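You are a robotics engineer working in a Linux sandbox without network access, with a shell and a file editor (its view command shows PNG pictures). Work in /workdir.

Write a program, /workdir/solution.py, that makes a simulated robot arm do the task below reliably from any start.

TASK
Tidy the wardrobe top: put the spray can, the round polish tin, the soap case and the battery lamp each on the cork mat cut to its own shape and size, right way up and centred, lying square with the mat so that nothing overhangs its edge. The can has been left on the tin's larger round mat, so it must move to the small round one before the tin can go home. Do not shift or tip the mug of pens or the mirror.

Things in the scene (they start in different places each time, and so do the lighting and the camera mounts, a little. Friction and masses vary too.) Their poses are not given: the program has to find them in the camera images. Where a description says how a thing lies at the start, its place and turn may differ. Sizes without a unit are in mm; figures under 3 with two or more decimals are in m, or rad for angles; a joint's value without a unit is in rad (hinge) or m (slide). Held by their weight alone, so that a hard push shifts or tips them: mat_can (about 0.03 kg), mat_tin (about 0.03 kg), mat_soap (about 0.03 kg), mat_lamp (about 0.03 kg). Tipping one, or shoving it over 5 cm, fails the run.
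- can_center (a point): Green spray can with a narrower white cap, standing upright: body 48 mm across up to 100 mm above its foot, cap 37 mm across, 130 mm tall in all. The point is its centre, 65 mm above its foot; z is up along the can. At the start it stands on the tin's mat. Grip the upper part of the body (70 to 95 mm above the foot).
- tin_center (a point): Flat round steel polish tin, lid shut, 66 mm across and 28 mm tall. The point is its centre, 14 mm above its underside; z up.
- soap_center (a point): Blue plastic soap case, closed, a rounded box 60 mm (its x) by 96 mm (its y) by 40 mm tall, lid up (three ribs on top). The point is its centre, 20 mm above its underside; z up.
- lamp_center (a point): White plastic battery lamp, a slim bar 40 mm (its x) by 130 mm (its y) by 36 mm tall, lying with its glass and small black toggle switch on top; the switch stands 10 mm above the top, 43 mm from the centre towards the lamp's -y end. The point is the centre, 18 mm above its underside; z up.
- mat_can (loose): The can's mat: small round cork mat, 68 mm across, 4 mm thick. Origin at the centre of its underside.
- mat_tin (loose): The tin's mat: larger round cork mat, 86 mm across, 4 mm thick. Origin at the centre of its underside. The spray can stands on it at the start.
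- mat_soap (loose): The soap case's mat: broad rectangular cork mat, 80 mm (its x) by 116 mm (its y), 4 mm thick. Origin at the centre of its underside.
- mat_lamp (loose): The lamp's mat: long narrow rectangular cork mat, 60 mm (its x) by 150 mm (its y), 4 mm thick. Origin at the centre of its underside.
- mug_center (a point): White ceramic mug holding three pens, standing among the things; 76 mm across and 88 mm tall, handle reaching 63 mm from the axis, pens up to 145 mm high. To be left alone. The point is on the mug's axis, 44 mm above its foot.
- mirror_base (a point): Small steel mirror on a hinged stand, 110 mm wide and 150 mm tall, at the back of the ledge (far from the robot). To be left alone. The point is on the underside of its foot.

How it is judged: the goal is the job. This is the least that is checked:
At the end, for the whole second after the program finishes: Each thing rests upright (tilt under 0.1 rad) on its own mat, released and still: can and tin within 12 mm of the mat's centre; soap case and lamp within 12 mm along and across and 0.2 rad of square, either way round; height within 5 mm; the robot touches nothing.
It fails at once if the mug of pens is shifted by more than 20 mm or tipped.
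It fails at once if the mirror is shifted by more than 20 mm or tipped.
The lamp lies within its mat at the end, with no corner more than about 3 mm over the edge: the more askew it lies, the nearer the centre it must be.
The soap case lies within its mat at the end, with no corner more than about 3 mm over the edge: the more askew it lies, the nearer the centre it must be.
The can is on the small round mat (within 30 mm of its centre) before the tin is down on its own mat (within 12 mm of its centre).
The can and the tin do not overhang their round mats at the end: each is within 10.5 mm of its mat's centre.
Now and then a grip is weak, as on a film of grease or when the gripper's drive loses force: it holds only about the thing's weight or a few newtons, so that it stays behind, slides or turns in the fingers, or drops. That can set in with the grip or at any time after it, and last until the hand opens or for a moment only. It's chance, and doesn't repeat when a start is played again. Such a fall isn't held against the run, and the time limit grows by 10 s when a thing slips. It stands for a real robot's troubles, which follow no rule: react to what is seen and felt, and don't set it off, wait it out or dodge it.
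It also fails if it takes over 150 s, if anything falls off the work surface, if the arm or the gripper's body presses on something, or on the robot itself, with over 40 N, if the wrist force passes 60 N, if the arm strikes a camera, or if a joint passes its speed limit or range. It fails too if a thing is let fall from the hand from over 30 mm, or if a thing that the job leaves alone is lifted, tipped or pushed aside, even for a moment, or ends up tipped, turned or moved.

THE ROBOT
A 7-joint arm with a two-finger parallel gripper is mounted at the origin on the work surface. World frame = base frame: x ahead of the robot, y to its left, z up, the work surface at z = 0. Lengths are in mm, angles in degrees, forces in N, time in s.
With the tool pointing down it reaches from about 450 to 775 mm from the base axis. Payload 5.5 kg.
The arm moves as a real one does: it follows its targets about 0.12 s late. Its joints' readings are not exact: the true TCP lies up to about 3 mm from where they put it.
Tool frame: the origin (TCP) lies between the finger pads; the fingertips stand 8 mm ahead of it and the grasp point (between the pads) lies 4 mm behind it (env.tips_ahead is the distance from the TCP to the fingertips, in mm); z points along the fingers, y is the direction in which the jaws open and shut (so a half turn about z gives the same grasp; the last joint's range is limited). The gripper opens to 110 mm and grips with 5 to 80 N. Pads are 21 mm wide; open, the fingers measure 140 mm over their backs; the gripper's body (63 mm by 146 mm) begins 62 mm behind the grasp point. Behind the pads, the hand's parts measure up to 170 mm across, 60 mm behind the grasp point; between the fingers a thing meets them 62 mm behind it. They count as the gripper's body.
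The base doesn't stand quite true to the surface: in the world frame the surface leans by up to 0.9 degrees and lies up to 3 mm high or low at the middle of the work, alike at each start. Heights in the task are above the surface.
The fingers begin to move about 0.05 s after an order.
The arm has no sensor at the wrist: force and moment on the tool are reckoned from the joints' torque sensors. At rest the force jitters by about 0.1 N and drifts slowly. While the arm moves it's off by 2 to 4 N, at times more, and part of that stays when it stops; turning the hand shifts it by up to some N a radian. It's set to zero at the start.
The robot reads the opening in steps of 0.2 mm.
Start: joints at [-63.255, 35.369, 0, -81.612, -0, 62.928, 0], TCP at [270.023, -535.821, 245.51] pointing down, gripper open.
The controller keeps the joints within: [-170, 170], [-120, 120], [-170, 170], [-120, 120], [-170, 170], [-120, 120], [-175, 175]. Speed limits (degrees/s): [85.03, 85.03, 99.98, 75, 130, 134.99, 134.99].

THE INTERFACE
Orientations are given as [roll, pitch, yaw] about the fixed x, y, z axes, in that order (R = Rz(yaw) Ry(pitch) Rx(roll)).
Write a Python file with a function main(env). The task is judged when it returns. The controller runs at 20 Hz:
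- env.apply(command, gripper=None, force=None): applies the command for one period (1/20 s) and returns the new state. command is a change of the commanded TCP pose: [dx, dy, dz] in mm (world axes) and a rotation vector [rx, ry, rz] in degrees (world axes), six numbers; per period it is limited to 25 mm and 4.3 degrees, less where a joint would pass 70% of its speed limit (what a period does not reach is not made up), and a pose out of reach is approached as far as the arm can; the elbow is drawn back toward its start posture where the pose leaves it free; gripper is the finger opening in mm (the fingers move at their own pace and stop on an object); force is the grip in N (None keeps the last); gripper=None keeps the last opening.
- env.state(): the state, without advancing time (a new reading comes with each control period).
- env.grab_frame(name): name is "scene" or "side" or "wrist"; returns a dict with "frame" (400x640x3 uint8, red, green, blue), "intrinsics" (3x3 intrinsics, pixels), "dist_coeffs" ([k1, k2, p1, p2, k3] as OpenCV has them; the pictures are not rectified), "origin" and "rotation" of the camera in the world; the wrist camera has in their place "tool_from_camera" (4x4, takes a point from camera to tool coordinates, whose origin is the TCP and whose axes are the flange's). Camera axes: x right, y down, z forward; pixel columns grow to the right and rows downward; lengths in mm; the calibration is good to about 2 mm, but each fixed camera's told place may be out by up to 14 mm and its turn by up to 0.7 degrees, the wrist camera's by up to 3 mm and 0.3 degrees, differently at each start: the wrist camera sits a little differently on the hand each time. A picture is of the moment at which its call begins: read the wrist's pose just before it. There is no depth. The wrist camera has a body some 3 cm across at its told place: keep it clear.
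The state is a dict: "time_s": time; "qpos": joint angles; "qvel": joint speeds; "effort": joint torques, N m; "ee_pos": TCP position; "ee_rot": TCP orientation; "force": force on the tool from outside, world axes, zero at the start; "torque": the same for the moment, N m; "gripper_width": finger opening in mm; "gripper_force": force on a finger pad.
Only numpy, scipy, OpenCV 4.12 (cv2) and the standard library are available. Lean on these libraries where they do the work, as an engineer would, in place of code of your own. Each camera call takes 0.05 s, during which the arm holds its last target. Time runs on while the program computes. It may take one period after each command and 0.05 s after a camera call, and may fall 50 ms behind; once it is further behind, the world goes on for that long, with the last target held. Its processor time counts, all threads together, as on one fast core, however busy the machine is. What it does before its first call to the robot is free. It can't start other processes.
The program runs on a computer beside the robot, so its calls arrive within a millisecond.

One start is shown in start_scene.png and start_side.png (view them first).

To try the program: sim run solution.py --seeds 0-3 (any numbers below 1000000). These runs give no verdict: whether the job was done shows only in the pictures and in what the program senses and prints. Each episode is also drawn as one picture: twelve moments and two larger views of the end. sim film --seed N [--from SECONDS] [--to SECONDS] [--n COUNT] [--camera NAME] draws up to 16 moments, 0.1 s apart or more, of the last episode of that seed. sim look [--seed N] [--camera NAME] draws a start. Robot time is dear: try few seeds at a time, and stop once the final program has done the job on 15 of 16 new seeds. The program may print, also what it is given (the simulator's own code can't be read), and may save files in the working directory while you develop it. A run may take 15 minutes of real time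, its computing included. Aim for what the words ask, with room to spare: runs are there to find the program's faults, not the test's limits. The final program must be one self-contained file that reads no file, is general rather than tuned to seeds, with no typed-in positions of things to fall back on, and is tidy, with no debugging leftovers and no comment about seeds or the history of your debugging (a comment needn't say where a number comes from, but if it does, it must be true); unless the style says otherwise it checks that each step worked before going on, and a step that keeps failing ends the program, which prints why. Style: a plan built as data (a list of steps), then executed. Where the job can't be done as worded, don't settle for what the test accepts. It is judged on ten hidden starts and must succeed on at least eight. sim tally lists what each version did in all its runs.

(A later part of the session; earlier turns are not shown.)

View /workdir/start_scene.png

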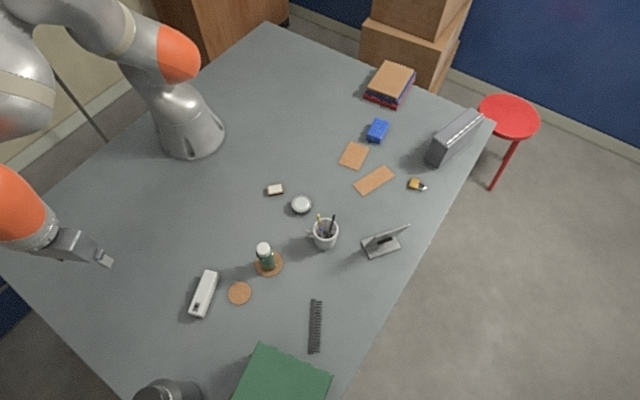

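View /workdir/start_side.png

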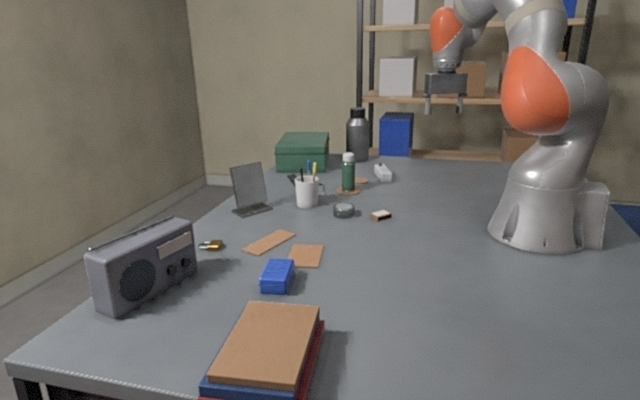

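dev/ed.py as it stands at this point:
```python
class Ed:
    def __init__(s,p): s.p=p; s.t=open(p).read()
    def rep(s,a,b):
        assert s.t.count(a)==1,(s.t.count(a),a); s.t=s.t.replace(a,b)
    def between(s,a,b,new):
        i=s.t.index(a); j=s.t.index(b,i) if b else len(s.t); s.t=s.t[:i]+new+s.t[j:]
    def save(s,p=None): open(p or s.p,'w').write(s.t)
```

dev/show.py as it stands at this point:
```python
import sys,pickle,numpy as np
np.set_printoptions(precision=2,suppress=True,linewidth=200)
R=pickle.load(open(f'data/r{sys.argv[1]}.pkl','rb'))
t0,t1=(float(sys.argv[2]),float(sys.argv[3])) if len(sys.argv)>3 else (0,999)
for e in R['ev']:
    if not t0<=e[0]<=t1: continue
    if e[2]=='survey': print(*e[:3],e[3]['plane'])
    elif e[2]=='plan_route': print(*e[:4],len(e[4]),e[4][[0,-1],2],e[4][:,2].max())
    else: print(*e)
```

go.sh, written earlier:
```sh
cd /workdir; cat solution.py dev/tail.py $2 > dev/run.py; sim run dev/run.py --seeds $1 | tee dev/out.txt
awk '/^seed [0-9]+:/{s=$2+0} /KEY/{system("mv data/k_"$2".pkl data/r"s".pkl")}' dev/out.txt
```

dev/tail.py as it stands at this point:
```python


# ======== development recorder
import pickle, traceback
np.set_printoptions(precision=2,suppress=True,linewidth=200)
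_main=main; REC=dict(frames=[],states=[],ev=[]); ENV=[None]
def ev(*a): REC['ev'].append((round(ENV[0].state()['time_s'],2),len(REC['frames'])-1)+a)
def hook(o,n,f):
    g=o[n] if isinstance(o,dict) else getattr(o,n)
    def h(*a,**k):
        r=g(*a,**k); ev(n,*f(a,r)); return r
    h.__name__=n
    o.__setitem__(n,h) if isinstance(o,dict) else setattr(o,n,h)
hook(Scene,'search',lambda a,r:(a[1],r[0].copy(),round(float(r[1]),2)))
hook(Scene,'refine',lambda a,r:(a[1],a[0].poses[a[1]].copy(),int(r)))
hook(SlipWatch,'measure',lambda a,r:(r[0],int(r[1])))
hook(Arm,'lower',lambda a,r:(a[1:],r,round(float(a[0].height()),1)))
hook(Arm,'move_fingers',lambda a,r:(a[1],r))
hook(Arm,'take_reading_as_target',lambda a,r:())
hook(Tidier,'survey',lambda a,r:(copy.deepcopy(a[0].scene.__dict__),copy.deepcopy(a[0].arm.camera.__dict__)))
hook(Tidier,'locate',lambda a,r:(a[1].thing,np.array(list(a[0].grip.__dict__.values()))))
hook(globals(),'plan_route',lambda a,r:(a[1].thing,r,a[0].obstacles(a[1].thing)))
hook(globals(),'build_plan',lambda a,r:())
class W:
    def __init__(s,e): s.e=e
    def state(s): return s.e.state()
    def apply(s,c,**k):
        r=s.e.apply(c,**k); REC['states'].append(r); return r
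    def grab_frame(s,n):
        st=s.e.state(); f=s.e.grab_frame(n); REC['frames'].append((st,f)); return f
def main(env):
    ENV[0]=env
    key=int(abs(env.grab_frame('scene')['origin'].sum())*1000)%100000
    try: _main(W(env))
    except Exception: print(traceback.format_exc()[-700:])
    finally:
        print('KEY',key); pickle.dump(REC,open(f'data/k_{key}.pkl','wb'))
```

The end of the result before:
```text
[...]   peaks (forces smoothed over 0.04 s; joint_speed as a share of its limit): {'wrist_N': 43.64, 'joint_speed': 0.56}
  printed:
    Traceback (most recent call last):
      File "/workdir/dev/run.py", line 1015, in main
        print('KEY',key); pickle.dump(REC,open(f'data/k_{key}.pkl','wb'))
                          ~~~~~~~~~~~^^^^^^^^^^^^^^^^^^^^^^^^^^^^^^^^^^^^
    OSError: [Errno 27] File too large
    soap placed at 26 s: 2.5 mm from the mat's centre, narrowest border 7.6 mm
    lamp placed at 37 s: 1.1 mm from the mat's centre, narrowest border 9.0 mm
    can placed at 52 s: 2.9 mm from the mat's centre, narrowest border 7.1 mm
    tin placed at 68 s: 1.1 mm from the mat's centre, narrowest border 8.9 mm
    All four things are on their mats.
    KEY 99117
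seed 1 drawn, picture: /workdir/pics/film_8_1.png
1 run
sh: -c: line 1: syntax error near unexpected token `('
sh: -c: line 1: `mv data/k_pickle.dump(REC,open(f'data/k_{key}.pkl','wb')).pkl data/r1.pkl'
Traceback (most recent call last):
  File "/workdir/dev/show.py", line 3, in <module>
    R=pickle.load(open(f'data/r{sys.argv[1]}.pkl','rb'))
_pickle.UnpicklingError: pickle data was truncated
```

```bash
cd /workdir; ls -la data; rm -f data/r1.pkl; python3 - <<'E'
import sys; sys.path.insert(0,'dev')
from ed import Ed
e=Ed('dev/tail.py')
e.rep("        print('KEY',key); pickle","        for st,f in REC['frames']: f['frame']=cv2.imencode('.jpg',f['frame'],[cv2.IMWRITE_JPEG_QUALITY,97,cv2.IMWRITE_JPEG_SAMPLING_FACTOR,cv2.IMWRITE_JPEG_SAMPLING_FACTOR_444])[1]\n        print('KEY',key)\n        pickle")
e.save()
E
bash dev/go.sh 2; python3 dev/show.py 2; python3 - <<'E'
import pickle,numpy as np
np.set_printoptions(precision=1,suppress=True,linewidth=200)
S=pickle.load(open('/workdir/data/r2.pkl','rb'))['states']
i=np.argmax([np.linalg.norm(s['force']) for s in S])
j=next(k for k,s in enumerate(S) if s['gripper_force']>5)
for s in S[j-6:j+16]+S[i-16:i+20]: print(round(s['time_s'],2),s['ee_pos'],s['force'],round(s['gripper_width'],1),round(s['gripper_force'],1))
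E
```

View /workdir/pics/film_8_1.png

```text
total 124968
drwxr-xr-x 2 agent agent     4096 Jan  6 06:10 .
drwxr-xr-x 5 agent agent     4096 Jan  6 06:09 ..
-rw-r--r-- 1 agent agent 67108864 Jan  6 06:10 r1.pkl
-rw-r--r-- 1 agent agent 10140056 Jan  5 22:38 s1.pkl
-rw-r--r-- 1 agent agent 10140056 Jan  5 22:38 s2.pkl
-rw-r--r-- 1 agent agent 10140056 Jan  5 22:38 s3.pkl
-rw-r--r-- 1 agent agent 10140056 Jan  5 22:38 s4.pkl
-rw-r--r-- 1 agent agent 10140056 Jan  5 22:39 s5.pkl
-rw-r--r-- 1 agent agent 10140056 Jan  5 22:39 s6.pkl
seed 2: ran (89.21 s, 5.16 s of it while the program computed)
  peaks (forces smoothed over 0.04 s; joint_speed as a share of its limit): {'wrist_N': 40.48, 'joint_speed': 0.58}
  printed:
    survey failed at 11 s: the outline of the mirror is unclear
    can placed at 39 s: 2.4 mm from the mat's centre, narrowest border 7.6 mm
    inspect soap failed at 51 s: 5.0 mm from the mat's centre, narrowest border 4.9 mm
    soap placed at 60 s: 0.4 mm from the mat's centre, narrowest border 9.6 mm
    tin placed at 72 s: 3.1 mm from the mat's centre, narrowest border 6.9 mm
    lamp placed at 88 s: 2.3 mm from the mat's centre, narrowest border 7.8 mm
    All four things are on their mats.
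    KEY 65560
seed 2 drawn, picture: /workdir/pics/film_9_2.png
1 run
0.1 0 take_reading_as_target
11.38 10 search mat_soap [537.5  262.5    2.75] 0.88
11.57 10 search mat_lamp [402.5  350.     0.13] 0.85
11.57 10 search mat_tin [ 637.5 -165.     0. ] 0.71
11.67 10 search mat_can [500.   17.5   0. ] 0.92
11.89 10 search soap [652.5  -15.     0.13] 0.83
12.19 10 search can [ 635.31 -161.32    0.  ] 0.49
12.32 10 search mug [422.5 155.    0. ] 0.46
12.68 10 search lamp [ 540.   -285.      3.01] 0.84
12.83 10 search tin [707.5  92.5   0. ] 0.59
13.18 10 search mirror [485.  542.5   1.7] 0.43
13.18 10 refine mat_soap [535.86 262.4    2.79] 261
13.23 10 refine mat_lamp [400.67 349.17   0.13] 190
13.23 10 refine mat_tin [ 637.29 -163.33    0.05] 220
13.28 10 refine mat_can [498.86  18.93  -0.03] 260
13.28 10 refine soap [650.46 -13.25   0.12] 163
13.33 10 refine can [ 633.96 -161.75   -0.  ] 155
13.33 10 refine mug [421.4  156.19  -0.06] 156
13.33 10 refine lamp [ 541.05 -283.93    2.98] 201
13.4 10 refine tin [707.83  91.04   0.02] 367
13.4 10 refine mirror [486.27 537.83   1.68] 19
13.45 10 move_fingers 110 110.594
24.52 20 search mat_soap [535.   262.5    2.75] 0.93
24.69 20 search mat_lamp [400.   350.     0.13] 0.93
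24.69 20 search mat_tin [ 637.5 -162.5    0. ] 0.76
24.78 20 search mat_can [500.  20.   0.] 0.96
24.98 20 search soap [650.   -12.5    0.13] 0.86
25.29 20 search can [ 635.11 -161.24    0.  ] 0.49
25.43 20 search mug [422.5 155.    0. ] 0.53
25.76 20 search lamp [ 540.   -285.      3.01] 0.85
25.89 20 search tin [707.5  92.5   0. ] 0.6
26.23 20 search mirror [817.5  -50.     3.01] 0.41
26.23 20 refine mat_soap [535.68 262.43   2.79] 262
26.23 20 refine mat_lamp [400.58 349.11   0.13] 203
26.3 20 refine mat_tin [ 637.11 -163.24   -0.02] 223
26.3 20 refine mat_can [498.69  19.01  -0.04] 282
26.35 20 refine soap [650.19 -13.23   0.11] 171
26.35 20 refine can [ 633.55 -161.72    0.04] 156
26.35 20 refine mug [421.28 156.21  -0.08] 198
26.42 20 refine lamp [ 540.86 -283.77    2.98] 204
26.42 20 refine tin [707.55  91.07   0.13] 352
26.47 20 refine mirror [822.79 -50.21   3.02] 81
26.47 20 survey [-0.01  0.01  1.03]
27.18 20 build_plan
28.58 21 refine can [ 633.38 -161.21    0.08] 47
28.58 21 locate can [ 2.37  2.37 74.   25.    0.13]
29.28 21 move_fingers 74 74.052
29.88 21 lower (152, 220, 18) False 152.0
31.33 21 lower (82, 70, 9.0) False 82.1
31.68 21 move_fingers 0 47.190000000000005
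31.73 22 refine can [ 634.22 -161.55    0.08] 9
31.78 23 measure [ 0.29  0.7  -0.15] 9
31.78 23 plan_route can 32 [98. 98.] 98.0
32.03 24 measure [ 0.18  0.53 -0.16] 9
32.28 25 measure [ 0.17  0.4  -0.11] 9
32.73 26 measure [ 0.36  0.68 -0.08] 10
32.98 27 measure [ 0.13  0.43 -0.14] 9
33.23 28 measure [ 0.39  0.73 -0.1 ] 10
33.48 29 measure [0.61 0.56 0.34] 9
33.73 30 measure [0.37 0.47 0.11] 9
33.98 31 measure [ 0.34  0.62 -0.05] 9
34.23 32 measure [0.5  0.43 0.27] 10
34.48 33 measure [0.5  0.72 0.06] 9
34.98 34 measure [ 0.26  0.54 -0.09] 9
36.58 34 lower (77, 12, 4) True 81.8
36.83 34 move_fingers 74 73.32600000000001
38.08 34 move_fingers 110 108.658
38.88 36 search can [500.69  19.01   0.  ] 0.46
38.88 36 refine can [499.14  18.81   0.02] 108
38.88 36 refine mat_can [500.17  20.95  -0.07] 51
40.23 37 refine soap [651.71  -9.55   0.11] 46
40.23 37 locate soap [ 1.68  1.22 86.   25.    0.85]
40.93 37 move_fingers 86 85.91
41.98 37 lower (58, 220, 18) False 58.0
42.98 37 lower (19, 70, 9.0) False 19.1
43.28 37 move_fingers 0 59.774
43.33 38 refine soap [651.36 -11.75   0.13] 8
43.38 39 measure [0.33 0.32 0.79] 8
43.38 39 plan_route soap 45 [39. 39.] 39.0
43.63 40 measure [-0.26  0.8   0.25] 8
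43.88 41 measure [-0.19  0.47  0.12] 8
44.33 42 measure [-0.25  0.43 -0.21] 8
44.58 43 measure [-0.34  0.27 -0.06] 8
44.83 44 measure [0.27 0.06 0.14] 8
45.08 45 measure [-0.19  0.32 -0.18] 8
45.33 46 measure [-0.3   0.36 -0.35] 8
45.58 47 measure [-0.19  0.41  0.07] 8
45.83 48 measure [-0.23  0.41 -0.17] 8
46.08 49 measure [-0.04  1.09  0.01] 8
46.58 50 measure [-0.39 -0.03  0.66] 17
46.83 51 measure [-0.29  0.31  0.24] 17
48.28 51 lower (18, 12, 4) True 23.2
48.53 51 move_fingers 86 85.184
50.03 51 move_fingers 110 109.384
50.83 53 search soap [535.68 262.43   2.75] 0.96
50.83 53 refine soap [535.53 261.2    2.8 ] 94
50.83 53 refine mat_soap [538.2  265.43   2.79] 79
50.88 53 move_fingers 110 110.11
51.68 54 refine soap [535.85 261.88   2.8 ] 47
51.68 54 locate soap [ 1.23  1.22 86.   25.    0.48]
52.38 54 move_fingers 86 85.91
53.43 54 lower (62, 220, 18) False 62.0
54.48 54 lower (23, 70, 9.0) False 23.0
54.78 54 move_fingers 0 59.774
54.83 55 refine soap [535.28 259.7    2.79] 7
54.88 56 measure [-0.22 -0.17  1.43] 10
54.88 56 plan_route soap 10 [39. 39.] 39.0
55.13 57 measure [-0.23 -0.17  1.39] 10
55.38 58 measure [ 0.07 -0.36  1.23] 18
55.83 59 measure [ 0.02 -0.68  1.75] 18
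56.28 60 measure [-0.08 -0.43  1.49] 10
56.53 61 measure [ 0.02 -0.65  1.81] 13
57.83 61 lower (18, 12, 4) True 23.1
58.08 61 move_fingers 86 85.184
59.58 61 move_fingers 110 109.384
60.43 63 search soap [538.2  265.43   2.75] 0.97
60.43 63 refine soap [538.33 264.74   2.79] 96
60.43 63 refine mat_soap [538.26 265.16   2.79] 79
61.68 64 refine tin [709.87  92.75   0.16] 94
61.68 64 locate tin [ 1.22  1.22 92.   25.    0.37]
62.38 64 move_fingers 92 91.96
63.48 64 lower (46, 220, 18) False 46.0
64.33 64 lower (15, 70, 9.0) False 15.1
64.68 64 move_fingers 0 65.58200000000001
64.73 65 refine tin [709.5   92.33   0.18] 39
64.78 66 measure [-0.05 -1.02  2.31] 39
64.78 66 plan_route tin 41 [35. 35.] 35.0
65.03 67 measure [-0.25 -1.22  2.11] 37
65.28 68 measure [-0.16 -1.12  2.2 ] 38
65.73 69 measure [-0.06 -0.94  2.42] 37
65.98 70 measure [-0.05 -0.91  2.48] 37
66.23 71 measure [-0.03 -0.91  2.5 ] 37
66.48 72 measure [ 0.04 -0.84  2.68] 37
66.73 73 measure [ 0.23 -0.6   2.91] 36
66.98 74 measure [ 0.24 -0.58  2.94] 36
67.23 75 measure [ 0.35 -0.42  3.18] 35
67.73 76 measure [ 0.1  -0.81  2.91] 33
67.98 77 measure [ 0.3  -0.5   3.11] 35
69.58 77 lower (14, 12, 4) True 17.3
69.83 77 move_fingers 92 91.234
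71.28 77 move_fingers 110 108.89999999999999
72.08 79 search tin [ 637.11 -163.24    0.  ] 0.59
72.08 79 refine tin [ 637.33 -163.67   -0.03] 188
72.08 79 refine mat_tin [ 639.92 -161.96   -0.01] 85
73.18 80 refine lamp [ 542.75 -284.55    2.98] 48
73.18 80 locate lamp [ 1.41  1.7  66.   25.    0.64]
73.88 80 move_fingers 66 66.066
74.98 80 lower (54, 220, 18) False 54.0
75.93 80 lower (18, 70, 9.0) False 18.1
76.23 80 move_fingers 0 39.93
76.28 81 refine lamp [ 542.42 -285.02    2.98] 18
76.33 82 measure [-1.61 -3.42 -0.29] 10
76.33 82 plan_route lamp 122 [38. 38.] 64.0
76.58 83 measure [-1.66 -3.25 -0.46] 11
76.83 84 measure [-1.66 -2.81 -0.68] 12
77.28 85 measure [-1.65 -2.81 -0.69] 11
77.53 86 measure [-1.48 -2.81 -0.7 ] 10
77.78 87 measure [-1.65 -2.83 -0.74] 10
78.03 88 measure [-1.63 -2.95 -0.61] 10
78.28 89 measure [-1.65 -2.94 -0.72] 11
78.53 90 measure [-2.21 -2.2  -1.91] 9
78.78 91 measure [0.24 0.54 2.45] 12
79.03 92 measure [-0.49 -1.12 -2.86] 7
79.28 93 measure [-0.7  -0.87 -3.91] 13
79.53 94 measure [-0.41 -1.28 -3.21] 11
79.78 95 measure [-1.34 -1.92 -1.95] 8
80.03 96 measure [-0.58 -1.03 -3.81] 11
80.28 97 measure [-0.53 -1.15 -3.69] 10
80.53 98 measure [-0.76 -0.81 -4.11] 10
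80.78 99 measure [-1.63 -1.02 -2.59] 6
81.03 100 measure [-1.79 -1.28 -2.  ] 8
81.28 101 measure [-1.63 -1.9  -1.67] 9
81.53 102 measure [-1.36 -3.17 -0.77] 10
81.78 103 measure [-1.5  -2.74 -1.05] 11
82.03 104 measure [-1.66 -2.38 -1.29] 12
82.28 105 measure [-1.54 -2.59 -1.1 ] 12
82.53 106 measure [-1.3  -3.25 -0.52] 10
82.78 107 measure [-1.31 -3.01 -0.73] 9
83.33 108 measure [-1.4  -3.21 -0.56] 13
83.58 109 measure [-1.44 -3.11 -0.66] 13
85.08 109 lower (17, 12, 4) True 22.2
85.33 109 move_fingers 66 65.33999999999999
86.88 109 move_fingers 110 109.142
87.68 111 search lamp [400.58 351.11   0.13] 0.89
87.68 111 refine lamp [400.82 350.44   0.13] 87
87.68 111 refine mat_lamp [402.37 352.18   0.13] 85
31.23 [ 633.3 -161.2   81.6] [ 0.1 -0.2 -0.5] 74.1 0.0
31.28 [ 633.3 -161.2   81.3] [ 0.1 -0.  -0.3] 74.1 0.0
31.33 [ 633.3 -161.2   81.1] [ 0.6 -0.2 -0.2] 74.1 0.0
31.38 [ 633.4 -161.2   81.1] [ 0.6 -0.2 -0. ] 74.1 0.0
31.43 [ 633.4 -161.2   81.1] [ 0.4  0.1 -0.1] 64.9 0.0
31.48 [ 633.4 -161.2   81.1] [ 0.7  0.2 -0.3] 48.2 0.6
31.53 [ 633.4 -161.2   81.1] [0.4 0.  0.3] 47.2 40.0
31.58 [ 633.4 -161.2   81.1] [0.3 0.1 0.3] 47.2 40.0
31.63 [ 633.4 -161.2   81.1] [ 0.4  0.3 -0. ] 47.2 40.0
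31.68 [ 633.4 -161.2   81.1] [0.5 0.1 0.1] 47.2 40.0
31.83 [ 633.4 -161.2   81.1] [ 0.6  0.1 -0.9] 47.2 40.0
31.88 [ 633.3 -161.2   81.3] [ 0.5  0.3 -2.6] 47.2 40.0
31.93 [ 633.3 -161.2   82.2] [ 0.  -0.2 -2.5] 47.2 40.0
31.98 [ 633.2 -161.2   83.7] [-0.1  0.2 -3.6] 47.2 40.0
32.08 [ 633.4 -161.2   87.8] [-0.  -0.  -3.6] 47.2 40.0
32.13 [ 633.3 -161.2   89.6] [ 0.  -0.  -3.5] 47.2 40.0
32.18 [ 633.3 -161.2   91.9] [ 0.2  0.4 -2.4] 47.2 40.0
32.23 [ 633.3 -161.2   94. ] [-0.2  0.3 -1.1] 47.2 40.0
32.33 [ 633.4 -161.2   96.4] [ 0.8 -0.2 -2.2] 47.2 40.0
32.38 [ 633.4 -161.2   96.8] [ 0.5 -0.1 -2.3] 47.2 40.0
32.43 [ 633.4 -161.2   96.9] [-0.2 -0.2 -2.4] 47.2 40.0
32.48 [ 633.3 -161.2   97. ] [-0.2 -0.4 -2.3] 47.2 40.0
35.63 [498.6  19.   91.7] [ 1.1 -0.2 -1.3] 47.2 40.0
35.68 [498.7  19.   91.2] [ 2.2  0.  -1.3] 47.2 40.0
35.73 [498.6  19.   90.6] [ 1.4 -0.  -1.9] 47.2 40.0
35.78 [498.6  19.   90. ] [ 1.7  0.6 -0.9] 47.2 40.0
35.83 [498.6  19.   89.4] [ 1.7  0.9 -1. ] 47.2 40.0
35.88 [498.6  19.   88.9] [ 1.7 -0.1 -1.4] 47.2 40.0
35.93 [498.6  19.   88.3] [ 2.1  0.  -1.3] 47.2 40.0
35.98 [498.6  19.   87.7] [ 1.6  0.2 -1.6] 47.2 40.0
36.03 [498.6  19.   87.1] [ 1.4  0.7 -1.3] 47.2 40.0
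36.08 [498.6  19.   86.5] [ 0.8  0.4 -1.7] 47.2 40.0
36.13 [498.6  19.   85.9] [-0.   0.6 -1.3] 47.2 40.0
36.18 [498.6  19.   85.3] [-0.2  0.6 -1.4] 47.2 40.0
36.23 [498.6  19.   84.8] [ 0.2  0.4 -1.4] 47.2 40.0
36.28 [498.6  19.   84.2] [-0.   1.  -1.3] 47.2 40.0
36.33 [498.6  19.   83.6] [-0.1  0.7 -1.2] 47.2 40.0
36.38 [498.8  18.9  83.3] [-6.4 -2.3 33.8] 47.2 40.0
36.43 [498.9  18.9  83.2] [-9.7 -2.9 47.5] 47.2 40.0
36.48 [498.8  18.9  83.4] [-5.6 -1.2 14.2] 47.2 40.0
36.53 [498.8  19.   83.6] [-0.8  0.1 -1. ] 47.2 40.0
36.58 [498.7  19.   83.7] [-0.9 -0.1 -1.4] 47.2 40.0
36.63 [498.7  19.   83.8] [-0.9 -0.3 -1.5] 47.2 40.0
36.68 [498.7  19.   83.8] [-0.8 -0.3  0. ] 56.4 0.0
36.73 [498.7  19.   83.9] [-0.6 -0.2  0. ] 67.8 0.0
36.78 [498.7  19.   83.9] [-0.7 -0.2  0.2] 71.9 0.0
36.83 [498.7  19.   83.9] [-0.6 -0.2  0. ] 73.3 0.0
36.88 [498.7  19.   83.9] [-0.7 -0.2 -0.8] 73.8 0.0
36.93 [498.6  19.   84.8] [-0.2 -0.4 -1.9] 73.8 0.0
36.98 [498.5  19.   87.3] [ 0.  -0.6 -2.3] 74.1 0.0
37.03 [498.5  19.   91.9] [-0.1 -0.3 -2.7] 74.1 0.0
37.08 [498.5  19.   98.7] [ 0.8  1.2 -3.9] 74.1 0.0
37.13 [498.6  19.  107.8] [ 1.3  0.9 -2.1] 74.1 0.0
37.18 [498.7  19.  118.5] [ 1.2 -1.3 -1.4] 74.1 0.0
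37.23 [498.8  19.  129.8] [ 0.1  1.8 -1.1] 74.1 0.0
37.28 [498.9  19.  141.4] [-0.1  0.1  0.2] 74.1 0.0
37.33 [498.9  19.  153.2] [-0.1 -0.3 -0.2] 74.1 0.0
37.38 [498.9  19.  164.9] [ 0.3  0.3 -0.4] 74.1 0.0
```

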